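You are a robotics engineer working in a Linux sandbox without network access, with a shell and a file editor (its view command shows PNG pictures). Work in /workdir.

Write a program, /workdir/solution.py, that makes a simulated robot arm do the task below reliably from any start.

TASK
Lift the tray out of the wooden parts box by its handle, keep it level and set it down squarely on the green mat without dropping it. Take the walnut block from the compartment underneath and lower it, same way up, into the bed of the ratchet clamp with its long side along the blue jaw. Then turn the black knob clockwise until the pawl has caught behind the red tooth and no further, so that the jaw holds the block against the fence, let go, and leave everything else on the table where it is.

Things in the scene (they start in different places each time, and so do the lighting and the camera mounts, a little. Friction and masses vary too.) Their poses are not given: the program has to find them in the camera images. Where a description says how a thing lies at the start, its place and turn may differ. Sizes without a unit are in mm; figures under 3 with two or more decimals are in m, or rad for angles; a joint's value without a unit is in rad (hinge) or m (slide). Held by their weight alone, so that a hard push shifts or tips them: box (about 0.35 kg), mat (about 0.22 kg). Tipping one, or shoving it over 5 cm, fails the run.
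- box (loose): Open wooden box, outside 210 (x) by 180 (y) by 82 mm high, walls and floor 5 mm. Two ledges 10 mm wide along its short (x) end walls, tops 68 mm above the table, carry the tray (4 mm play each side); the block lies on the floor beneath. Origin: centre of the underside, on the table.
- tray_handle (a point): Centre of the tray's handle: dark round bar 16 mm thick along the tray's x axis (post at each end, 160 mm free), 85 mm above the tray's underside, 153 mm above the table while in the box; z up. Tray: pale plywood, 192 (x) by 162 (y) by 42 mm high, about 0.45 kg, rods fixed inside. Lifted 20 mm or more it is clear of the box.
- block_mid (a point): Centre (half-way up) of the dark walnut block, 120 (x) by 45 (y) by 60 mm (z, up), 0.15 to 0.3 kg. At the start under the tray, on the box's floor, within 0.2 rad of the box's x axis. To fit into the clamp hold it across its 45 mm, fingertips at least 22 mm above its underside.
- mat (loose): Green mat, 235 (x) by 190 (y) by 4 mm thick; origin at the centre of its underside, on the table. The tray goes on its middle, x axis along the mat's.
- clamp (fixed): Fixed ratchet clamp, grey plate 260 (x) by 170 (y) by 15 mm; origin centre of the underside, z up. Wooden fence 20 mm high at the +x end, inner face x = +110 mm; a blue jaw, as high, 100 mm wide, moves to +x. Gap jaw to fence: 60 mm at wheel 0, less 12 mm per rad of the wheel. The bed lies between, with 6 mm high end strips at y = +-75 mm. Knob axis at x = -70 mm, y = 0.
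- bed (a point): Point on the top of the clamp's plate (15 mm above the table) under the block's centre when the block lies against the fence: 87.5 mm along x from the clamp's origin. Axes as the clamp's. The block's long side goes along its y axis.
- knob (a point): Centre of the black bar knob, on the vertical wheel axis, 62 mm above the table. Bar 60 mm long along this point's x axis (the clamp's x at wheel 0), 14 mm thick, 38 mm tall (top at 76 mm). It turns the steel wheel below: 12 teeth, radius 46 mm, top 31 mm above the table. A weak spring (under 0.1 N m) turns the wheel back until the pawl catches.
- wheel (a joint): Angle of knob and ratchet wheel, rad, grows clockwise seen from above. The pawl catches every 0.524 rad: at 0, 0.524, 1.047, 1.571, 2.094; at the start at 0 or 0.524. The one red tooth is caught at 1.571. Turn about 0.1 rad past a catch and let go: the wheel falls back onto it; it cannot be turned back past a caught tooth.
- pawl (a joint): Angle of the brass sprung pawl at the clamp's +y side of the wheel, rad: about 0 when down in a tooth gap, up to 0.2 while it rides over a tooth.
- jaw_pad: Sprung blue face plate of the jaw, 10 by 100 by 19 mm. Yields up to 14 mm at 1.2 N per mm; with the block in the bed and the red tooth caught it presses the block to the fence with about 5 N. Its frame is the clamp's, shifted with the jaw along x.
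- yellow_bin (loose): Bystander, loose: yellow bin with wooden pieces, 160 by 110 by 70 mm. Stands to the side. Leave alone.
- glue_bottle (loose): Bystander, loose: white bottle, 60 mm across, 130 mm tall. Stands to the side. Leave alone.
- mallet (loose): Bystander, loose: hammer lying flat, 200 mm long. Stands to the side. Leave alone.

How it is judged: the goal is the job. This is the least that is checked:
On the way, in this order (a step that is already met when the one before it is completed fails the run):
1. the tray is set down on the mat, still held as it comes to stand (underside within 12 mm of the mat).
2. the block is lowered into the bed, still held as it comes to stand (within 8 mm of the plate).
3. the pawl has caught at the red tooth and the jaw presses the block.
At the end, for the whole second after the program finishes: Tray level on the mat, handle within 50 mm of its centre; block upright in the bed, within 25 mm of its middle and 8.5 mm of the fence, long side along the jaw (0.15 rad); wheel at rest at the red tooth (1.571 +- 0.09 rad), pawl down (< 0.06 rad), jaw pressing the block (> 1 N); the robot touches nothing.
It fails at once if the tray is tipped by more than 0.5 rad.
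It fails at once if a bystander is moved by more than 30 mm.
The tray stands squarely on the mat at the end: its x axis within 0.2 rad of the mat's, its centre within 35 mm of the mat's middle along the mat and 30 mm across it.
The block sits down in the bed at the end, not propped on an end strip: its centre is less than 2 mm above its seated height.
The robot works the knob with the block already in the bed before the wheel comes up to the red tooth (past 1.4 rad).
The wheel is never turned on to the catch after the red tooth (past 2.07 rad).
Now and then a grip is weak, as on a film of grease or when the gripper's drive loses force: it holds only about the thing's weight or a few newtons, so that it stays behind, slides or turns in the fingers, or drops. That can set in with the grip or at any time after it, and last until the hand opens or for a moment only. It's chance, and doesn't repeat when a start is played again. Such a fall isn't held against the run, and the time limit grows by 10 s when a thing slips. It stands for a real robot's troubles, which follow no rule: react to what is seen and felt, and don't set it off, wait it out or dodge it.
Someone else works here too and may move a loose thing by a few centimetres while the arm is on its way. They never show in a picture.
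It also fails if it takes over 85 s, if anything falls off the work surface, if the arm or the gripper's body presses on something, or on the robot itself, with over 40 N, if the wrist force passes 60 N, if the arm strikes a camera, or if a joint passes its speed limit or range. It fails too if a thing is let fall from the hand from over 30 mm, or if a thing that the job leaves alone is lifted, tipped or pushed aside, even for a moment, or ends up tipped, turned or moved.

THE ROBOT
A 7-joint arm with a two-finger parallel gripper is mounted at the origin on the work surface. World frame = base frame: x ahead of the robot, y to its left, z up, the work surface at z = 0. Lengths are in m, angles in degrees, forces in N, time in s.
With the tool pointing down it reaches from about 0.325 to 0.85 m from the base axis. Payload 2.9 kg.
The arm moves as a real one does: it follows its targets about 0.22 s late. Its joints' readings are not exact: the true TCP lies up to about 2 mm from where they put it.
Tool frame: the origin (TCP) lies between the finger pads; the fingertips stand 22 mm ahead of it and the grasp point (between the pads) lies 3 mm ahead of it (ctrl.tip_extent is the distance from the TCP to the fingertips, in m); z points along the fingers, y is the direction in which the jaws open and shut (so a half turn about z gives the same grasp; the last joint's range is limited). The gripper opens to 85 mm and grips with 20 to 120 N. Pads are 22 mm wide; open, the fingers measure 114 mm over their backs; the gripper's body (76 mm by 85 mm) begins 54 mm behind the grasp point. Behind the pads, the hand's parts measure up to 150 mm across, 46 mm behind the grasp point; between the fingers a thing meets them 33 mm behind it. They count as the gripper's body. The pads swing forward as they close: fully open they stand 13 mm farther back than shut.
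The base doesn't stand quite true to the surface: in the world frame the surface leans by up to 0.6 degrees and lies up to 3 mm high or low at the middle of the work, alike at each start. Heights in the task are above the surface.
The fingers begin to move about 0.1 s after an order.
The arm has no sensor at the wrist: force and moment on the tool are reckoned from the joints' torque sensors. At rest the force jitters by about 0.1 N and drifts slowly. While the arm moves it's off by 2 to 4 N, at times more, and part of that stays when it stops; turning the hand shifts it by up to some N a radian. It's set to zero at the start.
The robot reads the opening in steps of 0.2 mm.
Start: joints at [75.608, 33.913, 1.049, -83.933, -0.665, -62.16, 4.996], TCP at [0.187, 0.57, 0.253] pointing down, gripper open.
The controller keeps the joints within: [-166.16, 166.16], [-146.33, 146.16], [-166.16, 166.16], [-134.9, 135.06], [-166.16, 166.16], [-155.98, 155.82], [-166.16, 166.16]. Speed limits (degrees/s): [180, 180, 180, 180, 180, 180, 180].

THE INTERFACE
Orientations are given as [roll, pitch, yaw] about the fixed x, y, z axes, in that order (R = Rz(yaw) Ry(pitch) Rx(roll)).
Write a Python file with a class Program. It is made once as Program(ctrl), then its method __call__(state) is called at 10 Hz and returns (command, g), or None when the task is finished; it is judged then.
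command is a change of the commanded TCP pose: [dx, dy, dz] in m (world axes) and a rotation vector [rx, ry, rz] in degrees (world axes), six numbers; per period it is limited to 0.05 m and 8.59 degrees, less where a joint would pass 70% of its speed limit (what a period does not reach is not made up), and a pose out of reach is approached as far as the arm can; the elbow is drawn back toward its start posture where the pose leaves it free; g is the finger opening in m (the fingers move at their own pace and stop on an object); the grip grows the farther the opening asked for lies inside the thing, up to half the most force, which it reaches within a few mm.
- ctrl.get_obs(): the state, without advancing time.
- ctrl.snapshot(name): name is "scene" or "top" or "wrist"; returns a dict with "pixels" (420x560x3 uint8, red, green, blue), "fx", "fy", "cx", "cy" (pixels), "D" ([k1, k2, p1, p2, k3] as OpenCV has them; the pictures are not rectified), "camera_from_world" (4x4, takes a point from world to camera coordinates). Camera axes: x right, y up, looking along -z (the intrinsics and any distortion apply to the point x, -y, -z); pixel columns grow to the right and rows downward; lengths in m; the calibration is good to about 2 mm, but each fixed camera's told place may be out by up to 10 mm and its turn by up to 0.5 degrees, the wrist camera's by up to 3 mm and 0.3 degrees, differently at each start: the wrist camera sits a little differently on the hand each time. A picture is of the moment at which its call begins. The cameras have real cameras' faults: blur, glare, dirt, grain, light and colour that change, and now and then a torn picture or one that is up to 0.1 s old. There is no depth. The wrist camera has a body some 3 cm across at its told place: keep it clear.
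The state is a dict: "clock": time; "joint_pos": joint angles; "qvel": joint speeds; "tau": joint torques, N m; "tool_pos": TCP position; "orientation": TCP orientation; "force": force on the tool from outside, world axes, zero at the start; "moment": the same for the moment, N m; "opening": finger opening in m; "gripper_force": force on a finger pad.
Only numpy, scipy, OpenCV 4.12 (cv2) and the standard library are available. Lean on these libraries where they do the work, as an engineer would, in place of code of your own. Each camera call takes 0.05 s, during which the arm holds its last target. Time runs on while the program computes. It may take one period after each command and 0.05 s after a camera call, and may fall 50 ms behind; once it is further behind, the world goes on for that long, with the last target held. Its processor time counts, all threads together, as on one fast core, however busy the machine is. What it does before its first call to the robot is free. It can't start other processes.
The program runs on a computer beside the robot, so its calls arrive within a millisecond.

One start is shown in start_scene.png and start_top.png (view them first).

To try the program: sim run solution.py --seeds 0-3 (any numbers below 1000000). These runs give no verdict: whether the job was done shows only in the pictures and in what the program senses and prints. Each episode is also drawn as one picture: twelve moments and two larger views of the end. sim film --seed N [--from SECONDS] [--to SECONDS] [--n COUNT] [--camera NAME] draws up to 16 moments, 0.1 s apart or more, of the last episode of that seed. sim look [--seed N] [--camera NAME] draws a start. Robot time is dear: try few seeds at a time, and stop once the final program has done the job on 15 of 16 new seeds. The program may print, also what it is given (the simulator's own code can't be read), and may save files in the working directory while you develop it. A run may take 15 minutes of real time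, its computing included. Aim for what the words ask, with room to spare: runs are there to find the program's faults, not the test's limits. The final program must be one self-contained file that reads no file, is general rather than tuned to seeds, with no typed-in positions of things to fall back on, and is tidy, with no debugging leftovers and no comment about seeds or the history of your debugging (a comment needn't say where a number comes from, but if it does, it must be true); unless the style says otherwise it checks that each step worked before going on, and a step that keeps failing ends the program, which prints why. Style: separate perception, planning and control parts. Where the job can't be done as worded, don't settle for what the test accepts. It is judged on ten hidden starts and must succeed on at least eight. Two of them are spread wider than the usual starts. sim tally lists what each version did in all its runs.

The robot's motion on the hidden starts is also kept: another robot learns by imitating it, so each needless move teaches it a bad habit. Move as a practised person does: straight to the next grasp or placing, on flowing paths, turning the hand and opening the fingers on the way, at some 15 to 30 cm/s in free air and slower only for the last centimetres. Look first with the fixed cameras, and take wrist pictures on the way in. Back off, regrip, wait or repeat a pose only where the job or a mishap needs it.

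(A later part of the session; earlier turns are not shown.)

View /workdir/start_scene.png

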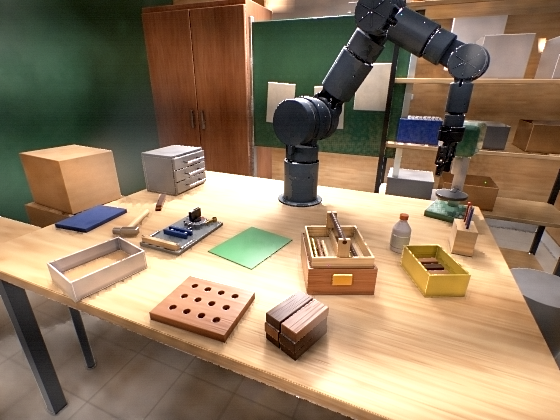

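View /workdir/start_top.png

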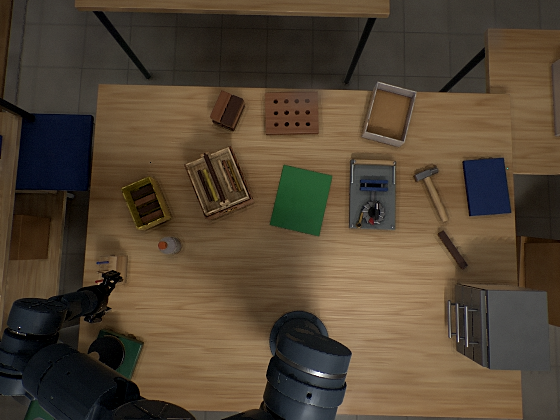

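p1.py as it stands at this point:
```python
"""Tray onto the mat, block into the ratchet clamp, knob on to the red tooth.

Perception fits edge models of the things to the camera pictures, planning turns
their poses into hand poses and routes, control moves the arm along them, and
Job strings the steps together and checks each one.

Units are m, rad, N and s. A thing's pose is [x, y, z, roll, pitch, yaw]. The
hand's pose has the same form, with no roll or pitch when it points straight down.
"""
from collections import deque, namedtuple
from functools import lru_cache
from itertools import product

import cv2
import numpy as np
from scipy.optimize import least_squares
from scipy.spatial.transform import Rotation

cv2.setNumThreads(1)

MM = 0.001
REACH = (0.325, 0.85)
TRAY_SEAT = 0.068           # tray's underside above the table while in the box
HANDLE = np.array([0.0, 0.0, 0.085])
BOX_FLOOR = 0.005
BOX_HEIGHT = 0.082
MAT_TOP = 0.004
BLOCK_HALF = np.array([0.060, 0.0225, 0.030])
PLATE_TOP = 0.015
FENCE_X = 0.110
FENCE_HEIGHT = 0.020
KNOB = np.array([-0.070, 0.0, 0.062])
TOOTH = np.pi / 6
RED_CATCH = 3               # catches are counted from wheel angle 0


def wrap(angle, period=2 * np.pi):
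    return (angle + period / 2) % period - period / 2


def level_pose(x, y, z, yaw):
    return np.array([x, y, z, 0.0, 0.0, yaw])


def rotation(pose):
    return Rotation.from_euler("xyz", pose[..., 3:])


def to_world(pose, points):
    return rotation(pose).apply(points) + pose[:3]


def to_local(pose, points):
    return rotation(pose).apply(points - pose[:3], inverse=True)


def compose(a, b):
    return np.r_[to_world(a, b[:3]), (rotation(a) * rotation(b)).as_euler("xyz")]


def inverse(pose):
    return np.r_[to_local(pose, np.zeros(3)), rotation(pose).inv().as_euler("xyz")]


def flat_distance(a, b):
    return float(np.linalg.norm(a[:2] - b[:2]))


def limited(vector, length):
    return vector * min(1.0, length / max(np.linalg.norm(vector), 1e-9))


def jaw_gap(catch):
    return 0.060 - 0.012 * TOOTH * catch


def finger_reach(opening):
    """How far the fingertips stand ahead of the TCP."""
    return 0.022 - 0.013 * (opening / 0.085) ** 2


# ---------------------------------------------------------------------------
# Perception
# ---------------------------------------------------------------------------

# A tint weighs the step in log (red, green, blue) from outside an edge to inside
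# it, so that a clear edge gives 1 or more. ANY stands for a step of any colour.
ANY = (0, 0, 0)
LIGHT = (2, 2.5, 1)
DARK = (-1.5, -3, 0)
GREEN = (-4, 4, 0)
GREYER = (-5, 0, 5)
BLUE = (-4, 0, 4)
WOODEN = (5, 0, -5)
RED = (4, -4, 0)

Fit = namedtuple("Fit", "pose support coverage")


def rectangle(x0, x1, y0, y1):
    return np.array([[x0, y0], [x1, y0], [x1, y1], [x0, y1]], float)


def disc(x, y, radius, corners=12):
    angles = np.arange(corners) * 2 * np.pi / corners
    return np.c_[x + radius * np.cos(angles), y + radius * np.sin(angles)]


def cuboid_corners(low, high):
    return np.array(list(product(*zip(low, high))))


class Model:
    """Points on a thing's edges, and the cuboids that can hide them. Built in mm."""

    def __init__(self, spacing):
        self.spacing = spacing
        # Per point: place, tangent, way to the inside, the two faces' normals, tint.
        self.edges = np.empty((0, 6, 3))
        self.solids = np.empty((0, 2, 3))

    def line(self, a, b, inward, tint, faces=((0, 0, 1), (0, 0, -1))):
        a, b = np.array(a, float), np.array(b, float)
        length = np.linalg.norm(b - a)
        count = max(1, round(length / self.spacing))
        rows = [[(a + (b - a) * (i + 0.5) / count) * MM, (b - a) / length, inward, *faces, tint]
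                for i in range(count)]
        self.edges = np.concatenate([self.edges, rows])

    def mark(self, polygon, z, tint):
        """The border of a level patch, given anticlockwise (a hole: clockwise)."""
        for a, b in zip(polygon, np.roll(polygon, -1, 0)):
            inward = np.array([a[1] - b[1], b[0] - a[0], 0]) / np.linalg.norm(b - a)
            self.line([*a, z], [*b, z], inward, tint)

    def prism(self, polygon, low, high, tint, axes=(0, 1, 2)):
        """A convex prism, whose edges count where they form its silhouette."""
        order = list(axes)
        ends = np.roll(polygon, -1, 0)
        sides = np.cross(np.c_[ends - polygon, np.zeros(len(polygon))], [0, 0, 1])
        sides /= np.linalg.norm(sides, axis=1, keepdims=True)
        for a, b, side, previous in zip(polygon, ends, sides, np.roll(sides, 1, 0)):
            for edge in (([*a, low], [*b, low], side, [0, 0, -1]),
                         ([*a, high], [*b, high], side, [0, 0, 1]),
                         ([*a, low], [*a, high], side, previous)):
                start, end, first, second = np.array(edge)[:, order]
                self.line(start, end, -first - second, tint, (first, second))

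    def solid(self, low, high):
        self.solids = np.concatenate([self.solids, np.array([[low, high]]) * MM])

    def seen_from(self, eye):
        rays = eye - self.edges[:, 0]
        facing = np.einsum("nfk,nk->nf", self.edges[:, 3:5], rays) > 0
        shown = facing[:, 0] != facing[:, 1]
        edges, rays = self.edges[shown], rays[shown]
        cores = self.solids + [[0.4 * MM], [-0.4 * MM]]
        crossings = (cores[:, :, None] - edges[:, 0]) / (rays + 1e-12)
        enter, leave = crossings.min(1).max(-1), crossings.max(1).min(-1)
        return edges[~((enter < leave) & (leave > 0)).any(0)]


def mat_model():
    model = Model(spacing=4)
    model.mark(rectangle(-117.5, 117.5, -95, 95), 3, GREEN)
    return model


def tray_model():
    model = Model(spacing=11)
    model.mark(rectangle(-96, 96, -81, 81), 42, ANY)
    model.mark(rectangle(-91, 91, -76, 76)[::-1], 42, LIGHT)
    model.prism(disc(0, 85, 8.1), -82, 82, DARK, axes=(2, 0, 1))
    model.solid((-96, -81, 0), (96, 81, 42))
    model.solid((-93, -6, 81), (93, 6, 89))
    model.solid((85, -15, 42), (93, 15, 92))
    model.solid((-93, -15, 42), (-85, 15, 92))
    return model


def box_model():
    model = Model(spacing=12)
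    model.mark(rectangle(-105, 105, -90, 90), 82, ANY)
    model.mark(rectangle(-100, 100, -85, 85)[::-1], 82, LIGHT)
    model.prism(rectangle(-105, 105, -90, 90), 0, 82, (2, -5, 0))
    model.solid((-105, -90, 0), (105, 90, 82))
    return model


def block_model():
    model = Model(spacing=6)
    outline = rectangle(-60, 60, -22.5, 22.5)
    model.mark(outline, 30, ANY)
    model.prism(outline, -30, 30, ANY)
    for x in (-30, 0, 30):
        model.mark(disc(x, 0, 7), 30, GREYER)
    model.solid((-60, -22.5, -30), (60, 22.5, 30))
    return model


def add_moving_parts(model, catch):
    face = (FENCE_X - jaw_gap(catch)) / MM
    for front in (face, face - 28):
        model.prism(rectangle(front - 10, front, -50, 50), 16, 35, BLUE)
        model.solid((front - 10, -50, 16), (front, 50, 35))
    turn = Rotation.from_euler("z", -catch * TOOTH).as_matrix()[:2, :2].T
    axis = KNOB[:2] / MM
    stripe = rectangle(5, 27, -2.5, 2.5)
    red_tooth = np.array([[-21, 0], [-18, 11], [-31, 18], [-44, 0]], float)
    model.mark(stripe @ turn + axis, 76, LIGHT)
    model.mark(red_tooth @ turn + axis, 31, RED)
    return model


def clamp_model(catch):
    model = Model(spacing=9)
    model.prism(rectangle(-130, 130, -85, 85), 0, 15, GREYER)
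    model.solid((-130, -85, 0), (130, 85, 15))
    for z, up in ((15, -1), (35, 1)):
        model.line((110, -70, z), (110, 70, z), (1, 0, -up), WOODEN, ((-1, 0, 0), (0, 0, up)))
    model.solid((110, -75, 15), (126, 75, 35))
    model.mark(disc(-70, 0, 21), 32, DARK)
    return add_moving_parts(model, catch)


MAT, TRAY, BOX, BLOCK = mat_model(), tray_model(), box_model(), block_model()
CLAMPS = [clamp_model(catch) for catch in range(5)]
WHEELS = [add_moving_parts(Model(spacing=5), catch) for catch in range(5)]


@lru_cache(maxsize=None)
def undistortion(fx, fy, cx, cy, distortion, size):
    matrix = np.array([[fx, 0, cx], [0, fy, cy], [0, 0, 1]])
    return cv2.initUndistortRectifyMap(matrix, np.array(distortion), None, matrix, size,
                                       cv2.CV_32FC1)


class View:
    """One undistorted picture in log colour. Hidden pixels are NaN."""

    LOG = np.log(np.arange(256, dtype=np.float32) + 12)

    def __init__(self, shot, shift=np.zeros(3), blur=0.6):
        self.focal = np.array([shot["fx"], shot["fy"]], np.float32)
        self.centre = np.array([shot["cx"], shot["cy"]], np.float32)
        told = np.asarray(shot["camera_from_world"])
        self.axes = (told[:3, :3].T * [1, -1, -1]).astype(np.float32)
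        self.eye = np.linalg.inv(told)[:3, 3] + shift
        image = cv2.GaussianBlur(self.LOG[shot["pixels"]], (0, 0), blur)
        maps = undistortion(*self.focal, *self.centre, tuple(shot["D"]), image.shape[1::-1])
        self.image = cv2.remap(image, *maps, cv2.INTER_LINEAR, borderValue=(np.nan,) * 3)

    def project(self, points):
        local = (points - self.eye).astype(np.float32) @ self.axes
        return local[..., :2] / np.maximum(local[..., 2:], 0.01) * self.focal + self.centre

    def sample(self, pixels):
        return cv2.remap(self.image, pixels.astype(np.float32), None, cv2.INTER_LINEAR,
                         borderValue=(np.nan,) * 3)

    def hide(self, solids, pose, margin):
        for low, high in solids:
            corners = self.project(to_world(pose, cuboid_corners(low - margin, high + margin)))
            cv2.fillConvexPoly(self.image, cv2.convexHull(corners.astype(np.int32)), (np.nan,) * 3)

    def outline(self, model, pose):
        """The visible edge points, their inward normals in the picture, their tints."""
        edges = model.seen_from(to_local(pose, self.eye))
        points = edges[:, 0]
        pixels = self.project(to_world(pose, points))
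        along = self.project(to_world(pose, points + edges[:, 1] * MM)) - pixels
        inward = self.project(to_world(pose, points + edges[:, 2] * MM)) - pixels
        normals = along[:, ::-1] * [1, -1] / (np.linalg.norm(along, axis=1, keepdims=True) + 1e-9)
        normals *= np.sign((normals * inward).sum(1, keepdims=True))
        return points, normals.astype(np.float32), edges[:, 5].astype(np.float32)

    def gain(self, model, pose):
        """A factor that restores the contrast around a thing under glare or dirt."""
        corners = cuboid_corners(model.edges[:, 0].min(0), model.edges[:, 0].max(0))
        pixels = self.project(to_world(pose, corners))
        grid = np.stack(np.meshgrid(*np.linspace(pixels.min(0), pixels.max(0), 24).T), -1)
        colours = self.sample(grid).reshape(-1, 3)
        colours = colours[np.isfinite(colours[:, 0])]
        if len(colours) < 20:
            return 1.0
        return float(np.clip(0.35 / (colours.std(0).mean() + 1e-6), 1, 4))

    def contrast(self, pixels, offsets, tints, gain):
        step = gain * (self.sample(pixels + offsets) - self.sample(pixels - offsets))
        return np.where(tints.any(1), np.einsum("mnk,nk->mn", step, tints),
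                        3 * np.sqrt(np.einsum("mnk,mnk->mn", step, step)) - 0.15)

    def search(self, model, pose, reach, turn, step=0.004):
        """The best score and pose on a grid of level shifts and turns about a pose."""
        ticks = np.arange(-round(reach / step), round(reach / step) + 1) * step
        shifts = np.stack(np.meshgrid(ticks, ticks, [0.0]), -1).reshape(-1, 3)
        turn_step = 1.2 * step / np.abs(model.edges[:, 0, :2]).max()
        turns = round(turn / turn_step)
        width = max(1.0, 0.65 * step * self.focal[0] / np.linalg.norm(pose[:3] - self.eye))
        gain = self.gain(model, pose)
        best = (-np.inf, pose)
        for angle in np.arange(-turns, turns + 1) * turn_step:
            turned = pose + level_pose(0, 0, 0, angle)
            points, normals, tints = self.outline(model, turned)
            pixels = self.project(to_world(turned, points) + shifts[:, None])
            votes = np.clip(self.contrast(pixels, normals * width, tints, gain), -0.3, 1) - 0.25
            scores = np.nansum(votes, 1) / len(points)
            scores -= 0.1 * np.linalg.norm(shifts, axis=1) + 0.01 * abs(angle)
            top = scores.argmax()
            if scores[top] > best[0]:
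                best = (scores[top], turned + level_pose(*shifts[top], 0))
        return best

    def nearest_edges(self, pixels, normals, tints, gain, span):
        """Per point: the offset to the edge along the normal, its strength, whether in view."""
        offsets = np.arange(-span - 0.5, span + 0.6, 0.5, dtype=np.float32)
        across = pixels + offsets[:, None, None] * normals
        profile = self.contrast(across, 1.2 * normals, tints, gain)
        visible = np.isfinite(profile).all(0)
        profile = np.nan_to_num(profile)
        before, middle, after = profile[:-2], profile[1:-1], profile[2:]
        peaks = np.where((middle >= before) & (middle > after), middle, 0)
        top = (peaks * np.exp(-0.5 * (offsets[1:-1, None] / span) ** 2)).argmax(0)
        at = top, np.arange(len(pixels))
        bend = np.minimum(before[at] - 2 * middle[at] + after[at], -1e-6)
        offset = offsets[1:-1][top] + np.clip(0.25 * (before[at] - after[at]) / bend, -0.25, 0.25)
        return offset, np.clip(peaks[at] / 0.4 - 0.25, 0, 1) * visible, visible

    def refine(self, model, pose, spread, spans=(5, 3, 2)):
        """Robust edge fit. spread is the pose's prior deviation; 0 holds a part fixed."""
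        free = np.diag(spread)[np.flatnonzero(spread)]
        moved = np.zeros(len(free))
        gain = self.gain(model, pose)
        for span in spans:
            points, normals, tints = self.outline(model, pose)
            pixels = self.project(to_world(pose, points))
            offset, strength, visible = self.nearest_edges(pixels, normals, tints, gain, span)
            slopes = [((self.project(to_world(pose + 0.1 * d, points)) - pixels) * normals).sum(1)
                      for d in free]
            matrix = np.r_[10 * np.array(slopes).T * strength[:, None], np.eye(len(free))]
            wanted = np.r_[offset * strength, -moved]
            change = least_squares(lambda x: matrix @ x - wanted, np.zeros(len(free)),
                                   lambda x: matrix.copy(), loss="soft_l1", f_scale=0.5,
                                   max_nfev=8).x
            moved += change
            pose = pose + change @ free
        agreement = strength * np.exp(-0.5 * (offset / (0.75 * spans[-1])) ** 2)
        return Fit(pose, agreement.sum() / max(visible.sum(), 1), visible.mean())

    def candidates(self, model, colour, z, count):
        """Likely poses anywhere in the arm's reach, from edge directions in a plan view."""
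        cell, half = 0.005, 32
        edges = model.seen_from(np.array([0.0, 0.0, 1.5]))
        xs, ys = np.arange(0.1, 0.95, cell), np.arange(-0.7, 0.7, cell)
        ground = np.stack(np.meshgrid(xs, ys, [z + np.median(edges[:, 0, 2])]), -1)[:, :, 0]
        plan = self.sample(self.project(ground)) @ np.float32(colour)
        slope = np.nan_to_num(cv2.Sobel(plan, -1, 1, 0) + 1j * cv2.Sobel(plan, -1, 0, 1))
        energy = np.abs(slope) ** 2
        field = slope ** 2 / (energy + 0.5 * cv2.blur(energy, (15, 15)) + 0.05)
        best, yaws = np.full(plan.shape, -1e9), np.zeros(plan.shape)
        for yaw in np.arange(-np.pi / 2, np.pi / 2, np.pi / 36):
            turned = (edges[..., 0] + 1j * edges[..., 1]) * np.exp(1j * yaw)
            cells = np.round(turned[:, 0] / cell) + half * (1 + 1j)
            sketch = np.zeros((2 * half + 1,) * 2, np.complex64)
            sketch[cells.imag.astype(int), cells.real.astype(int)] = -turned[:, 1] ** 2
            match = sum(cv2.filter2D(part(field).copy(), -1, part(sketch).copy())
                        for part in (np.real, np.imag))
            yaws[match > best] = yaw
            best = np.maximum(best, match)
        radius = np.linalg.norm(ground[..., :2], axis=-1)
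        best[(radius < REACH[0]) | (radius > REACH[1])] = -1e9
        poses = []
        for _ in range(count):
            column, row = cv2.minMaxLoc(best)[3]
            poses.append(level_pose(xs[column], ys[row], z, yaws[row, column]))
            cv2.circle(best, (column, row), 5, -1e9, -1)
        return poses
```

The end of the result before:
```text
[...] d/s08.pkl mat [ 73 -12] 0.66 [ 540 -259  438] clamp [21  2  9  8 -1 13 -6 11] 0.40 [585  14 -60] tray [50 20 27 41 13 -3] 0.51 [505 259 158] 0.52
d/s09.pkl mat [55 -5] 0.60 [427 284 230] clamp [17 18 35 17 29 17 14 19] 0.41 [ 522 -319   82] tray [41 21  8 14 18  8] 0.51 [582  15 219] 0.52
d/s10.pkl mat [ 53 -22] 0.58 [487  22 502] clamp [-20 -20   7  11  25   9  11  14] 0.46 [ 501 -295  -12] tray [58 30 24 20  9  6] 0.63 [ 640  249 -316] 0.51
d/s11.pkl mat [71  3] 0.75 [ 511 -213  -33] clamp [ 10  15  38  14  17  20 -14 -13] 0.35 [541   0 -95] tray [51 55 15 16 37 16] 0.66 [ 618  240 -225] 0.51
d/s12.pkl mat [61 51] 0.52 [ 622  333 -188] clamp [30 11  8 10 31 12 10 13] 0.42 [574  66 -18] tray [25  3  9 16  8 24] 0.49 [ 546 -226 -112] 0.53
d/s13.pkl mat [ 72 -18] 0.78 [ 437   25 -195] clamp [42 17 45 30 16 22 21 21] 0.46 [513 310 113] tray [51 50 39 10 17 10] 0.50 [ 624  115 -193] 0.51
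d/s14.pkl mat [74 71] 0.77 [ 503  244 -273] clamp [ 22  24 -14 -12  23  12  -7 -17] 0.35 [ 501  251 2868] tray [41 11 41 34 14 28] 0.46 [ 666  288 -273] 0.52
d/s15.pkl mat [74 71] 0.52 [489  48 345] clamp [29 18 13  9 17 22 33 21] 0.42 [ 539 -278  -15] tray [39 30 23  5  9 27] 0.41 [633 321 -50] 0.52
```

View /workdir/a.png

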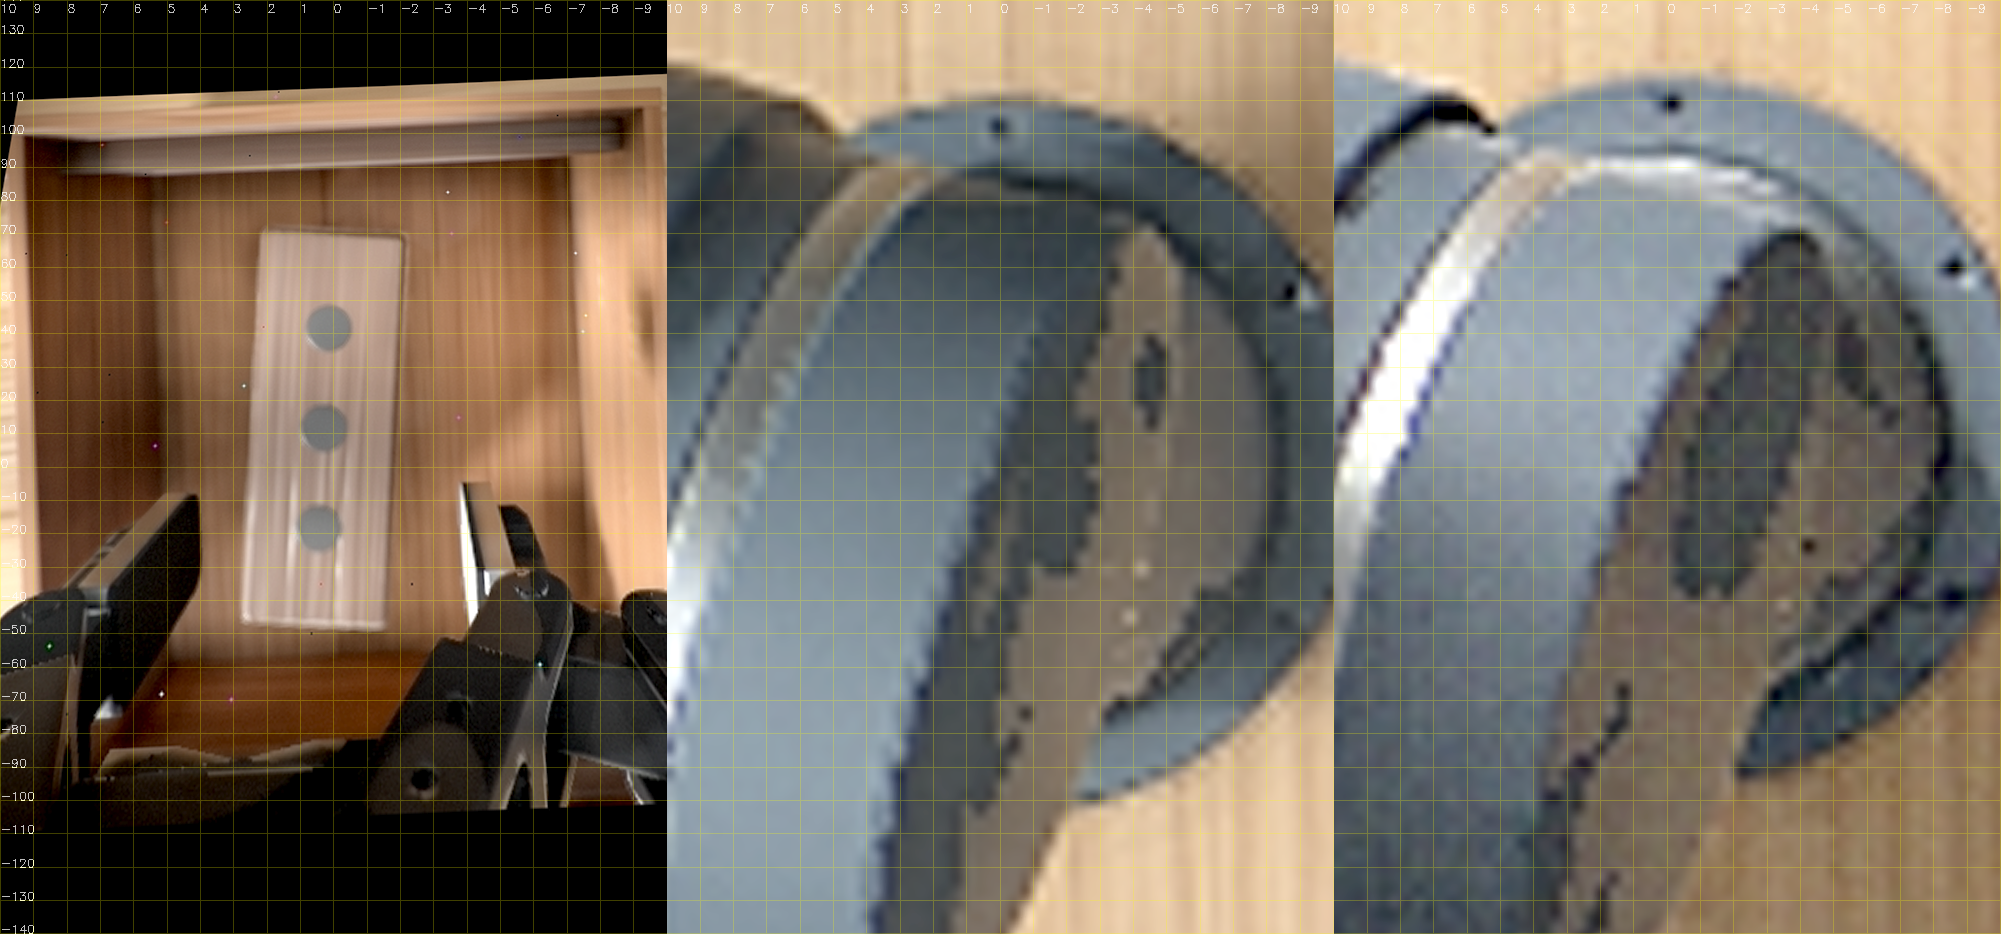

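```bash
cd /workdir; python3 - <<'E'
s=open('p1.py').read()
a=s.index('def box_model');b=s.index('def block_model')
s=s[:a]+'''def packed_tray_model():
    """The tray together with the box it sits in."""
    model = tray_model()
    low = -TRAY_SEAT / MM
    model.prism(rectangle(-105, 105, -90, 90), low, low + 82, RUSSET)
    model.solid((-105, -90, low), (105, 90, low + 82))
    return model


'''+s[b:]
s=s.replace("RED = (4","RUSSET = (3, -6, 0)\nRED = (4").replace("MAT, TRAY, BOX, BLOCK = mat_model(), tray_model(), box_model(), block_model()","MAT, TRAY, PACKED_TRAY, BLOCK = mat_model(), tray_model(), packed_tray_model(), block_model()")
s=s.replace('''            points, normals, tints = self.outline(model, turned)
''','''            points, normals, tints = (part[::stride] for part in self.outline(model, turned))
''').replace("        best = (-np.inf, pose)\n","        stride = 2 if len(shifts) > 200 else 1\n        best = (-np.inf, pose)\n")
open('p1.py','w').write(s)
E
cat > p2.py <<'E'
def best_of(results):
    return max(results, key=lambda result: result[0])


def finger_solids(opening):
    """Cuboids in the hand's frame that cover the gripper in the wrist picture."""
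    half, tip = opening / 2, -finger_reach(opening)
    left = np.array([[[-0.011, half, tip], [0.011, half + 0.016, tip + 0.055]],
                     [[-0.016, half - 0.004, tip + 0.047], [0.016, 0.075, 0.06]],
                     [[-0.016, 0.0, 0.05], [0.016, 0.075, 0.07]]])
    return np.concatenate([left, np.sort(left * [1, -1, 1], axis=1)])


class Track:
    """A resting thing's pose: the median of the last fits, which outvotes a bad picture."""

    def __init__(self, model, pose, spread, coverage):
        self.model, self.spread, self.coverage = model, spread, coverage
        self.fits = deque(maxlen=3)
        self.reset(pose)

    def reset(self, pose):
        self.pose = pose
        self.fits.clear()
        self.confirmed = False

    def update(self, view, reach, turn):
        score, pose = view.search(self.model, self.pose, reach, 0.04)
        if score < 0.4 and turn > 0.04:
            score, pose = best_of([(score, pose),
                                   view.search(self.model, self.pose, reach, turn, 0.006)])
        fit = view.refine(self.model, pose, self.spread)
        self.confirmed = False
        if fit.support > 0.5 and fit.coverage > self.coverage:
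            self.fits.append(fit.pose)
            self.pose = np.median(self.fits, axis=0)
            close = [flat_distance(pose, self.pose) < 0.003 for pose in self.fits]
            self.confirmed = close[-1] and sum(close) >= 2


class Perception:
    """Keeps the poses of the tray, mat, block and clamp, and of what the hand holds."""

    PLANAR = (0.01, 0.01, 0, 0, 0, 0.1)
    RESTING = (0.01, 0.01, 0.002, 0, 0, 0.1)
    IN_HAND = (0.002, 0.002, 0.002, 0.005, 0.03, 0.02)
    FAR_SPANS = (2, 1.5, 1.5)

    def __init__(self, ctrl):
        self.ctrl = ctrl
        self.shifts = {name: np.zeros(3) for name in ("top", "scene", "wrist")}
        self.tray = self.mat = self.block = self.clamp = None
        self.catch_votes = np.zeros(len(WHEELS))
        self.held = None            # the Track of the thing in the hand
        self.grips = deque(maxlen=3)
        self.pictures = 0

    @property
    def catch(self):
        return int(self.catch_votes.argmax())

    @property
    def grip(self):
        """The held thing's pose in the hand's frame."""
        return np.median(self.grips, axis=0)

    def fixed_view(self, name):
        self.pictures += 1
        return View(self.ctrl.snapshot(name), self.shifts[name])

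    def wrist_view(self):
        """A wrist picture in which the fingers and the held thing are blanked out."""
        self.pictures += 1
        state = self.ctrl.get_obs()
        hand = hand_pose(state)
        view = View(self.ctrl.snapshot("wrist"), rotation(hand).apply(self.shifts["wrist"]), 1.0)
        view.hide(finger_solids(state["opening"]), hand, 0.003)
        if self.held:
            model = self.held.model
            fit = view.refine(model, compose(hand, self.grips[-1]), self.IN_HAND, (12, 6, 3))
            if fit.support > 0.35:
                self.grips.append(compose(inverse(hand), fit.pose))
            view.hide(model.solids, compose(hand, self.grip), 0.001)
        return view

    def survey(self):
        """Find everything with the fixed cameras. Returns the names of what is missing."""
        top, scene = self.fixed_view("top"), self.fixed_view("scene")
        mat = best_of(top.search(MAT, pose, 0.012, 0.05)
                      for pose in top.candidates(MAT, (-1, 1, 0), 0.0, 2))
        clamp = best_of(
            (*top.search(CLAMPS[catch], pose + level_pose(0, 0, 0, flip), 0.012, 0.05), catch)
            for pose in top.candidates(CLAMPS[0], (-1, 0, 1), 0.0, 2)
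            for flip, catch in product((0, np.pi), (0, 1)))
        trays = [top.search(PACKED_TRAY, pose, 0.012, 0.05)
                 for pose in top.candidates(TRAY, (0, 1, 0), TRAY_SEAT, 10)
                 if min(flat_distance(pose, mat[1]), flat_distance(pose, clamp[1])) > 0.15]
        trays = sorted(trays, key=lambda result: -result[0])[:3]
        if not trays:
            return ["tray"]
        tray = best_of((0.7 * score + 0.3 * scene.search(PACKED_TRAY, pose, 0.032, 0)[0], pose)
                       for score, pose in trays)

        def sharpened(model, found):
            return top.refine(model, found[1], self.PLANAR, self.FAR_SPANS).pose

        self.catch_votes = 0.3 * np.eye(len(WHEELS))[clamp[2]]
        model = CLAMPS[self.catch]
        self.clamp = Track(model, sharpened(model, clamp), self.RESTING, 0.35)
        self.mat = Track(MAT, sharpened(MAT, mat), (0.003, 0.003, 0, 0, 0, 0.03), 0.12)
        self.tray = Track(TRAY, sharpened(TRAY, tray), self.RESTING, 0.5)
        return [name for name, found in (("mat", mat), ("clamp", clamp), ("tray", tray))
                if found[0] < 0.28]

    def align_fixed_cameras(self, tray_from_top):
        """Correct the top camera by the wrist's sight of the tray, unless that was moved."""
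        error = self.tray.pose - tray_from_top
        if np.linalg.norm(error[:2]) > 0.017 or abs(error[5]) > 0.04:
            error[:2] = 0
        self.shifts["top"] += error[:3]
        self.shifts["scene"][2] += error[2]
        for track in (self.mat, self.clamp):
            track.reset(track.pose + level_pose(*error[:3], 0))

    def follow(self, track, hand):
        """On the way to a loose thing: keep its pose fresh once the wrist camera has it."""
        if flat_distance(hand, track.pose) < 0.2:
            track.update(self.wrist_view(), 0.056, 0.3)

    def follow_mat(self, hand):
        """The held tray hides most of the mat from the wrist, so the fixed cameras help."""
        near = flat_distance(hand, self.mat.pose) < 0.15
        name = ("wrist", "scene", "wrist", "wrist" if near else "top")[self.pictures % 4]
        if name == "wrist":
            view = self.wrist_view()
            if flat_distance(hand, self.mat.pose) < 0.3:
                self.mat.update(view, 0.032, 0.04)
            return
        view = self.fixed_view(name)
        view.hide(TRAY.solids, compose(hand, self.grip), 0.01)
        score, pose = view.search(MAT, self.mat.pose, 0.072, 0.3, 0.008)
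        if score > 0.3:
            pose = view.refine(MAT, pose, self.PLANAR, self.FAR_SPANS).pose
            self.notice_mat(name, pose)

    def notice_mat(self, name, pose):
        pass

    def follow_clamp(self, hand):
        view = self.wrist_view()
        if flat_distance(hand, self.clamp.pose) < 0.2:
            self.clamp.update(view, 0.012 if self.clamp.confirmed else 0.028, 0.04)
            if self.clamp.confirmed:
                self.read_wheel(view)

    def read_wheel(self, view):
        self.catch_votes += [view.search(wheel, self.clamp.pose, 0.002, 0, 0.002)[0]
                             for wheel in WHEELS]
        self.clamp.model = CLAMPS[self.catch]

    def take(self, track, hand, gripped_point):
        """Start following a gripped thing.

        The fingers centre the gripped point, which shows how far the wrist camera
        sits to the side of its told place.
        """
        expected = compose(inverse(hand), track.pose)
        self.held = track
        self.grips.clear()
        self.grips.append(expected)
        self.wrist_view()
        grip = self.grips[-1]
        aside = np.clip(to_world(grip, gripped_point)[1], -0.004, 0.004)
        self.shifts["wrist"][1] -= aside
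        self.grips.extend([grip - level_pose(0, aside, 0, 0)] * 3)

    def let_go(self, hand):
        if self.held:
            x, y, z, _, _, yaw = compose(hand, self.grip)
            self.held.reset(level_pose(x, y, z, yaw))
        self.held = None


E
python3 - <<'E'
s=open('/workdir/p2.py').read()
s=s.replace('''            pose = view.refine(MAT, pose, self.PLANAR, self.FAR_SPANS).pose
            self.notice_mat(name, pose)

    def notice_mat(self, name, pose):
        pass
''','''            pose = view.refine(MAT, pose, self.PLANAR, self.FAR_SPANS).pose
            if flat_distance(pose, self.mat.pose) > 0.018 or abs(pose[5] - self.mat.pose[5]) > 0.1:
                self.mat.reset(pose)
''')
s=s.replace('''        self.shifts["scene"][2] += error[2]
''','''        self.shifts["scene"] += error[:3]
''')
s=s.replace('''        return [name for name, found''','''        score, pose = scene.search(MAT, self.mat.pose, 0.04, 0.04)
        self.scene_sees_mat = score > 0.25
        self.shifts["scene"] += self.mat.pose[:3] - pose[:3] if self.scene_sees_mat else 0
        return [name for name, found''').replace("        self.pictures = 0\n","        self.pictures = 0\n        self.scene_sees_mat = False\n")
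s=s.replace('''        name = ("wrist", "scene", "wrist",''','''        side = "scene" if self.scene_sees_mat else "top"
        name = ("wrist", side, "wrist",''')
open('/workdir/p2.py','w').write(s)
E
cat > p3.py <<'E'
# ---------------------------------------------------------------------------
# Planning
# ---------------------------------------------------------------------------

# The hand crosses at the height cruise and sinks over the last stretch, funnel, to
# gate above its goal. It goes lower only when it is lined up.
Route = namedtuple("Route", "cruise funnel gate")

LAST_JOINT_RANGE = np.radians(155)
BLOCK_GRIP = np.array([0.0, 0.0, 0.016])
TRAY_OPENING, BLOCK_OPENING, KNOB_OPENING = 0.055, 0.066, 0.042
KNOB_OVERTURN = 0.13
LANDING = 0.008             # the stretch above a support that is covered by feel


def reachable_yaw(place, yaw, near):
    """Of the yaws that give the same grasp, the one closest to near that the wrist allows."""
    bearing = np.arctan2(place[1], place[0])
    options = bearing + wrap(yaw - bearing, np.pi) + np.pi * np.arange(-1, 2)
    options = options[np.abs(options - bearing) < LAST_JOINT_RANGE]
    return options[np.abs(options - near).argmin()]


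def grasp_pose(thing, point, near):
    hand = np.r_[to_world(thing, point), thing[3:]]
    hand[5] = reachable_yaw(hand, thing[5], near)
    hand[3:5] *= np.cos(hand[5] - thing[5])
    return hand


def placing_pose(place, yaw, grip, near):
    """The hand pose that brings the held thing, level, to a place."""
    grip = grip.copy()
    grip[3:5] *= np.abs(grip[3:5]) > 0.04       # smaller tilts are measuring noise
    grip[5] = wrap(grip[5], np.pi)
    yaw = reachable_yaw(place, yaw, near)
    hand = compose(level_pose(*place, yaw), inverse(grip))
    hand[5] = yaw + wrap(hand[5] - yaw)
    return hand


def tray_landing(mat, grip, near):
    return placing_pose(to_world(mat, [0, 0, MAT_TOP + LANDING]), mat[5], grip, near)


def bed_centre(clamp, catch):
    """The seated block's centre, half-way between the jaw and the fence."""
    return to_world(clamp, [FENCE_X - jaw_gap(catch) / 2, 0, PLATE_TOP + BLOCK_HALF[2]])


def block_landing(clamp, catch, grip):
    """Just above the fence, turned so that the wrist camera is on the jaw's side."""
    place = bed_centre(clamp, catch) + [0, 0, FENCE_HEIGHT + LANDING]
    yaw = clamp[5] - np.pi / 2
    return placing_pose(place, yaw, grip, yaw)


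def knob_turn(catch):
    return (RED_CATCH - catch) * TOOTH + KNOB_OVERTURN


def knob_grasp(clamp, catch):
    """The grasp whose turn lies most nearly in the middle of the wrist's range."""
    place = to_world(clamp, KNOB + [0, 0, 0.006])
    half_turn = knob_turn(catch) / 2
    middle = reachable_yaw(place, clamp[5] - catch * TOOTH - half_turn,
                           np.arctan2(place[1], place[0]) - 0.25)
    return level_pose(*place, middle + half_turn)


def route_height(route, goal, distance):
    gate = goal[2] + route.gate
    return np.interp(distance, [0.015, route.funnel], [gate, max(route.cruise, gate)])


# ---------------------------------------------------------------------------
# Control
# ---------------------------------------------------------------------------

def hand_pose(state):
    tool = Rotation.from_euler("xyz", state["orientation"], degrees=True)
    return np.r_[state["tool_pos"], (tool * Rotation.from_euler("x", np.pi)).as_euler("xyz")]


class Arm:
    """Motion primitives. Each is a generator that yields one command per period."""

    SPEED = 0.28
    CLIMB_SPEED = 0.18
    FEEL_SPEED = 0.022
    ACCELERATION = 0.7
    BRAKING = 0.5
    LEVER = 0.3                 # m of travel that count as much as a radian of turn
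    SIDEWAYS = np.array([1, 1, 0, LEVER, LEVER, LEVER])

    def __init__(self, ctrl):
        self.ctrl = ctrl
        self.state = ctrl.get_obs()
        self.target = self.pose
        self.velocity = np.zeros(6)
        self.opening = self.state["opening"]
        self.sent_at = self.state["clock"]

    @property
    def pose(self):
        return hand_pose(self.state)

    @property
    def force(self):
        return np.asarray(self.state["force"])

    def period(self):
        """The time since the last command, which a picture lengthens."""
        return float(np.clip(self.ctrl.get_obs()["clock"] - self.sent_at, 0.1, 0.155))

    def command(self, target):
        turn = (rotation(target) * rotation(self.target).inv()).as_rotvec(degrees=True)
        change = np.r_[target[:3] - self.target[:3], turn]
        self.target = target
        self.sent_at = self.ctrl.get_obs()["clock"]
        return change, self.opening

    def hold(self):
        self.velocity[:] = 0
        return self.command(self.target)

    def span(self, difference):
        """The length of a sideways move, or of its turn if that takes longer."""
        scaled = difference * self.SIDEWAYS
        return max(np.linalg.norm(scaled[:2]), np.linalg.norm(scaled[3:]), 1e-9)

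    def step(self, goal, climb_speed=CLIMB_SPEED):
        """One period's move toward a goal, within the limits on speed and acceleration."""
        dt = self.period()

        def pace(distance, top):
            slack = self.BRAKING * dt / 2
            return min(top, distance / dt, np.sqrt(2 * self.BRAKING * distance + slack ** 2) - slack)

        error = goal - self.target
        wanted = error * pace(self.span(error), self.SPEED) / self.span(error)
        wanted[2] = np.sign(error[2]) * pace(abs(error[2]), climb_speed)
        change, most = wanted - self.velocity, self.ACCELERATION * dt
        climb = np.clip(change[2], -most, most)
        change *= min(1.0, most / self.span(change))
        change[2] = climb
        self.velocity += change
        target = self.target + self.velocity * dt
        radius = np.linalg.norm(target[:2])
        target[:2] *= np.clip(radius, REACH[0] + 0.01, REACH[1]) / radius
        return self.command(target)

    def rise(self, clear, cruise, watch=None):
        """Go straight up and return, still moving, once past the height clear."""
        goal = self.target.copy()
        goal[2] = max(cruise, clear + 0.002)
        while self.target[2] < clear:
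            if watch:
                watch()
            yield self.step(goal)

    def travel(self, aim, route, watch, ready, tolerance=0.004):
        """Follow a route to aim(), which may change while watch() takes pictures."""
        committed, waited = False, 0
        loads = deque([self.force[2]], maxlen=8)
        while True:
            watch()
            goal = aim()
            distance = flat_distance(goal, self.target)
            arrived = self.span(goal - self.target) < 0.004
            if arrived and not committed:
                waited += 1
                slack = tolerance * (1 + waited / 15)
                committed = ready() and flat_distance(goal, self.pose) < slack
                if waited > 18:
                    raise StepFailed("could not line up on it")
            committed = committed and distance < 0.012
            if committed and abs(goal[2] - self.target[2]) < 0.0015:
                return
            if self.force[2] - np.median(loads) > 14:
                yield self.relieve()
                raise StepFailed("the hand ran into something")
            loads.append(self.force[2])
            if not committed:
                goal[2] = route_height(route, goal, max(distance, self.span(goal - self.target) / 3))
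            yield self.step(goal, 0.1 if committed else self.CLIMB_SPEED)

    def relieve(self):
        """Take the target back to the height the hand is at."""
        self.velocity[:] = 0
        rise = np.clip(self.pose[2] - self.target[2], 0, 0.045)
        return self.command(self.target + level_pose(0, 0, rise, 0))

    def touch_down(self, aim, depth, watch):
        """Lower by at most depth until a support pushes back. Returns whether one did."""
        floor = self.target[2] - depth
        loads = [self.force[2]]
        for _ in range(40):
            if self.force[2] - np.median(loads) > 5.5:
                yield self.relieve()
                return True
            if self.pose[2] < floor + 0.001:
                break
            loads.append(self.force[2])
            watch()
            goal = aim()
            goal[:2] += limited(0.7 * (goal[:2] - self.pose[:2]), 0.002)
            goal[2] = floor
            yield self.step(goal, self.FEEL_SPEED)
        return False

    def close(self, goal, width):
        """Finish the move and grip. Returns whether a thing of that width is held firmly."""
        for _ in range(8):
            if abs(self.pose[2] - goal[2]) < 0.007:
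                break
            yield self.step(goal)
        self.opening = max(0.0, width - 0.02)
        for count in range(12):
            before = self.state["opening"]
            yield self.step(goal)
            if count >= 2 and before - self.state["opening"] < 0.001:
                break
        return self.holds(width) and self.state["gripper_force"] > 20

    def holds(self, width):
        return abs(self.state["opening"] - width) < 0.006

    def open(self, opening):
        """Open the fingers, and return as soon as they are clear of what they held."""
        clear = min(self.state["opening"] + 0.012, opening - 0.002)
        self.opening = opening
        for _ in range(10):
            if self.state["opening"] >= clear:
                return
            yield self.hold()

    def twist(self, angle):
        """Turn the hand about the vertical, giving way to sideways forces."""
        goal = self.target + level_pose(0, 0, 0, angle)
        for _ in range(45):
            if abs(wrap(self.pose[5] - goal[5])) < 0.02:
                return
            push = self.force[:2]
            goal[:2] += limited((push - limited(push, 6.0)) * 4e-5, 0.001)
            yield self.step(goal)


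# ---------------------------------------------------------------------------
# The job
# ---------------------------------------------------------------------------

class StepFailed(Exception):
    pass


class Job:
    ATTEMPTS = 4
    HANDLE_WIDTH, BLOCK_WIDTH, KNOB_WIDTH = 0.015, 0.044, 0.013

    def __init__(self, arm, eyes):
        self.arm, self.eyes = arm, eyes
        self.box = None

    def run(self):
        steps = (("finding the things", self.survey, self.pause),
                 ("moving the tray", self.move_tray, self.recover_tray),
                 ("moving the block", self.move_block, self.recover_block),
                 ("turning the knob", self.turn_knob, self.back_off))
        for name, step, recover in steps:
            for attempt in range(self.ATTEMPTS):
                try:
                    if attempt:
                        yield from recover()
                    yield from step()
                    break
                except StepFailed as failure:
                    print(f"{self.arm.state['clock']:.1f} s, {name}: {failure}")
            else:
                print(f"Stopping: {name} failed {self.ATTEMPTS} times.")
                return
        print("Done: tray on the mat, block in the clamp, pawl behind the red tooth.")

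    def survey(self):
        missing = self.eyes.survey()
        if missing:
            yield self.arm.hold()
            raise StepFailed("cannot see the " + " or the ".join(missing))
        self.tray_from_top = self.eyes.tray.pose

    def pause(self):
        yield self.arm.hold()

    def pick(self, track, point, width, opening, route):
        arm, eyes = self.arm, self.eyes
        bearing = np.arctan2(track.pose[1], track.pose[0])
        near = reachable_yaw(track.pose, track.pose[5], bearing / 2)

        def aim():
            return grasp_pose(track.pose, point, near)

        arm.opening = opening
        yield from arm.travel(aim, route, lambda: eyes.follow(track, arm.pose),
                              lambda: track.confirmed, 0.007)
        if not (yield from arm.close(aim(), width)):
            raise StepFailed("no firm grip on it")
        eyes.take(track, arm.pose, point)

    def check_held(self, width):
        if not self.arm.holds(width):
            raise StepFailed("it slipped out of the fingers")

    def move_tray(self):
        arm, eyes = self.arm, self.eyes
        yield from self.pick(eyes.tray, HANDLE, self.HANDLE_WIDTH, TRAY_OPENING,
                             Route(0.255, 0.12, 0.045))
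        if self.box is None:
            eyes.align_fixed_cameras(self.tray_from_top)
            self.box = eyes.tray.pose - level_pose(0, 0, TRAY_SEAT, 0)
            eyes.block = Track(BLOCK, self.box + level_pose(0, 0, BOX_FLOOR + BLOCK_HALF[2], 0),
                               eyes.RESTING, 0.5)
        near = arm.target[5]

        def aim():
            return tray_landing(eyes.mat.pose, eyes.grip, near)

        def feel():
            self.check_held(self.HANDLE_WIDTH)

        def watch():
            feel()
            eyes.follow_mat(arm.pose)

        clear = self.box[2] + BOX_HEIGHT + HANDLE[2] + 0.018
        route = Route(clear + 0.018, 0.04, 0.03)
        yield from arm.rise(clear, route.cruise, watch)
        yield from arm.travel(aim, route, watch, lambda: True, 0.007)
        if not (yield from arm.touch_down(aim, LANDING + 0.014, feel)):
            raise StepFailed("it did not come to stand")
        eyes.let_go(arm.pose)
        yield from arm.open(TRAY_OPENING)
        yield from arm.rise(arm.target[2] + 0.04, 0.2,
                            lambda: eyes.tray.update(eyes.wrist_view(), 0.012, 0.04))
        offset = compose(inverse(eyes.mat.pose), eyes.tray.pose)
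        if np.abs(offset[:2]).max() > 0.02 or abs(wrap(offset[5], np.pi)) > 0.12:
            raise StepFailed("it does not stand squarely on the mat")

    def move_block(self):
        arm, eyes = self.arm, self.eyes
        yield from self.pick(eyes.block, BLOCK_GRIP, self.BLOCK_WIDTH, BLOCK_OPENING,
                             Route(0.18, 0.12, 0.065))

        def aim():
            return block_landing(eyes.clamp.pose, eyes.catch, eyes.grip)

        def feel():
            self.check_held(self.BLOCK_WIDTH)

        def watch():
            feel()
            eyes.follow_clamp(arm.pose)

        hang = BLOCK_GRIP[2] + BLOCK_HALF[2]
        clear = self.box[2] + BOX_HEIGHT + hang + 0.005
        route = Route(clear + 0.035, 0.06, 0.004)
        yield from arm.rise(clear, route.cruise, watch)
        yield from arm.travel(aim, route, watch, lambda: eyes.clamp.confirmed, 0.002)
        touched = yield from arm.touch_down(aim, LANDING + FENCE_HEIGHT + 0.012, feel)
        height = compose(arm.pose, eyes.grip)[2] - bed_centre(eyes.clamp.pose, eyes.catch)[2]
        if not touched or height > 0.008:
            raise StepFailed("it did not go down into the bed")
        eyes.let_go(arm.pose)
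        yield from arm.open(BLOCK_OPENING)
        yield from arm.rise(arm.target[2] + 0.038, arm.target[2] + 0.06,
                            lambda: eyes.block.update(eyes.wrist_view(), 0.008, 0.04))
        self.check_block()

    def check_block(self):
        eyes = self.eyes
        offset = compose(inverse(eyes.clamp.pose), eyes.block.pose)
        seat = bed_centre(np.zeros(6), eyes.catch)
        if (np.abs(offset[:3] - seat) > (0.009, 0.014, 0.01)).any():
            raise StepFailed("the block does not sit in the bed")

    def turn_knob(self):
        arm, eyes = self.arm, self.eyes

        def aim():
            return knob_grasp(eyes.clamp.pose, eyes.catch)

        def watch():
            if flat_distance(arm.pose, eyes.block.pose) > 0.04:
                arm.opening = KNOB_OPENING
            if arm.pose[2] > aim()[2] + 0.025:
                eyes.follow_clamp(arm.pose)

        if eyes.catch > RED_CATCH:
            raise StepFailed("the wheel is past the red tooth")
        route = Route(eyes.clamp.pose[2] + 0.125, 0.06, 0.04)
        yield from arm.travel(aim, route, watch, lambda: eyes.clamp.confirmed, 0.005)
        if not (yield from arm.close(aim(), self.KNOB_WIDTH)):
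            raise StepFailed("no firm grip on it")
        yield from arm.twist(-knob_turn(eyes.catch))
        yield from arm.open(KNOB_OPENING)
        yield from arm.rise(route.cruise + 0.02, route.cruise + 0.02)
        eyes.catch_votes[:] = 0
        for _ in range(3):
            yield arm.hold()
            eyes.read_wheel(eyes.wrist_view())
        if eyes.catch != RED_CATCH:
            raise StepFailed(f"the pawl is at catch {eyes.catch}, not at the red tooth")

    def back_off(self):
        arm = self.arm
        self.eyes.let_go(arm.pose)
        yield from arm.open(BLOCK_OPENING)
        yield from arm.rise(arm.target[2] + 0.06, 0)

    def recover_tray(self):
        yield from self.back_off()

    def recover_block(self):
        yield from self.back_off()


class Program:
    def __init__(self, ctrl):
        self.arm = Arm(ctrl)
        self.commands = Job(self.arm, Perception(ctrl)).run()

    def __call__(self, state):
        self.arm.state = state
        return next(self.commands, None)
E
cat > dbg.py <<'E'

# ---- development recorder
import pickle as _pk, time as _tm, traceback as _tb
_L={'st':[],'pic':[],'fit':[],'srch':[]}
_names={id(MAT):'mat',id(TRAY):'tray',id(BLOCK):'block',id(PACKED_TRAY):'packed',**{id(m):f'clamp{i}' for i,m in enumerate(CLAMPS)},**{id(m):f'wheel{i}' for i,m in enumerate(WHEELS)}}
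_rf=View.refine;_sr=View.search
def _refine(s,m,p,sp,*a):
    f=_rf(s,m,p,sp,*a);_L['fit'].append((len(_L['pic'])-1,_names.get(id(m),'x'),tuple(f),sp is Perception.IN_HAND,s.eye));return f
def _search(s,m,*a):
    r=_sr(s,m,*a);_L['srch'].append((len(_L['pic'])-1,_names.get(id(m),'x'),r));return r
View.refine=_refine;View.search=_search
class _C:
    def __init__(s,c): s.c=c;s.get_obs=c.get_obs
    def snapshot(s,n):
        o=s.c.get_obs();r=s.c.snapshot(n);_L['pic'].append((n,o,r));return r
class Program:
    def __init__(s,ctrl):
        c=_C(ctrl);s.arm=Arm(c);s.eyes=Perception(c);s.job=Job(s.arm,s.eyes);s.g=s.job.run();s.mem={}
    def __call__(s,st):
        s.arm.state=st;t=_tm.process_time()
        try: r=next(s.g,None)
        except Exception: print(_tb.format_exc());r=None
        g=s.g;ph=[]
        while g is not None and hasattr(g,'gi_code'): ph.append(g.gi_code.co_name);g=g.gi_yieldfrom
        e=s.eyes
        if not _L['st']: s.n=int(abs(_L['pic'][0][2]['camera_from_world'][0,3])*1e8);print('ID',s.n)
        _L['st'].append(dict(st=st,ph='/'.join(ph[1:]),tg=s.arm.target.copy(),cpu=_tm.process_time()-t,grip=e.grip if e.held else None,votes=e.catch_votes.copy(),sh=e.shifts['wrist'].copy(),**{k:getattr(e,k).pose.copy() if getattr(e,k) else None for k in('tray','mat','block','clamp')}))
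        if r is not None and '_inject' in globals(): r=_inject(s,st,'/'.join(ph[1:]),r)
        if r is None or st['clock']>80:
            _pk.dump(_L,open(f'/workdir/d/r{s.n}.pkl','wb'));return None
        return r
E
cat > go.sh <<'E'
cat p1.py p2.py p3.py > solution.py; cat solution.py dbg.py $2 > dev.py
sim run dev.py --seeds $1 > o.txt
python3 - <<'F'
import re,os
t=open('o.txt').read()
for b in re.split(r'(?m)^(?=seed \d+:)',t):
    m=re.search(r'seed (\d+):.*?ID (\d+)',b,re.S)
    if m and os.path.exists(f'd/r{m[2]}.pkl'): os.rename(f'd/r{m[2]}.pkl',f'd/run{m[1]}.pkl')
print(re.sub(r'\n\s+peaks \(.*?\):','',re.sub(r'  printed:\n|    ID \d+\n','',t)))
F
E
cat > an.py <<'E'
import sys,u
from solution import *
M={'mat':MAT,'tray':TRAY,'block':BLOCK,'packed':PACKED_TRAY,**{f'clamp{i}':m for i,m in enumerate(CLAMPS)}}
def mm(p): return '-' if p is None else '['+' '.join(f'{x*1000:.1f}' if i<3 else f'{x*1000:.0f}' for i,x in enumerate(p))+']'
if __name__=='__main__':
  L=u.load(f'd/run{sys.argv[2]}.pkl');a,b=(float(sys.argv[3]),float(sys.argv[4])) if len(sys.argv)>3 else (0,99)
  if 's' in sys.argv[1]:
    for r in L['st']:
        s=r['st']
        if a<=s['clock']<=b: print(f"{s['clock']:.2f}",r['ph'][-18:],mm(r['tg'][[0,1,2,5]]),mm(hand_pose(s)[[0,1,2,5]]),s['force'].round().astype(int),f"o{s['opening']*1000:.1f} g{s['gripper_force']:.0f} c{r['cpu']*1000:.0f}",mm(r['grip']))
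  F=[f for f in L['fit'] if a<=L['pic'][f[0]][1]['clock']<=b]
  if 'f' in sys.argv[1]:
    for i,n,f,ih,e in F:
        c,o,_=L['pic'][i];sc=[round(float(s[2][0]),2) for s in L['srch'] if s[0]==i and s[1]==n]
        if not ih or 'h' in sys.argv[1]: print(f"{o['clock']:.2f}",c,n,'HAND'*ih,mm(compose(inverse(hand_pose(o)),f[0]) if ih else f[0]),f'{f[1]:.2f} {f[2]:.2f}',sc[:6])
  if 'p' in sys.argv[1]:
    I=[i for i,p in enumerate(L['pic']) if a<=p[1]['clock']<=b];O=[]
    for i in [I[int(k)] for k in np.unique(np.linspace(0,len(I)-1,int(sys.argv[5]) if len(sys.argv)>5 else 9).round())]:
        c,o,s=L['pic'][i];v=View(s)
        if c=='wrist': v.hide(finger_solids(o['opening']),hand_pose(o),.003)
        im=np.nan_to_num(np.exp(v.image)-12,nan=90).clip(0,255)[...,::-1];im=(255*(im/255)**.8).astype('u1').copy()
        for j,n,f,ih,e in F:
            if j==i and n in M:
                v.eye=e
                for q in v.project(to_world(f[0],v.outline(M[n],f[0])[0])): cv2.circle(im,tuple(np.rint(q).astype(int).tolist()),1,(255,255,0) if ih else (255,0,255),-1)
        cv2.putText(im,f"{o['clock']:.2f}",(5,410),0,.6,(255,255,255),2);O.append(im)
    cv2.imwrite('a.png',u.grid(O,3))
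E
df -h . | tail -1; time bash go.sh 11-12
```

```text
/dev/vda        252G  2.0G   80G   3% /
seed 11: ran (24.43 s, 0.58 s of it while the program computed) {'wrist_N': 52.69, 'joint_speed': 0.29}
    Done: tray on the mat, block in the clamp, pawl behind the red tooth.
seed 12: ran (26.37 s, 0.53 s of it while the program computed) {'wrist_N': 30.17, 'joint_speed': 0.4}
    Done: tray on the mat, block in the clamp, pawl behind the red tooth.
seed 11 drawn, picture: /workdir/pics/film_32_11.png
seed 12 drawn, picture: /workdir/pics/film_32_12.png
2 run


real	0m49.951s
user	0m0.056s
sys	0m0.013s
```

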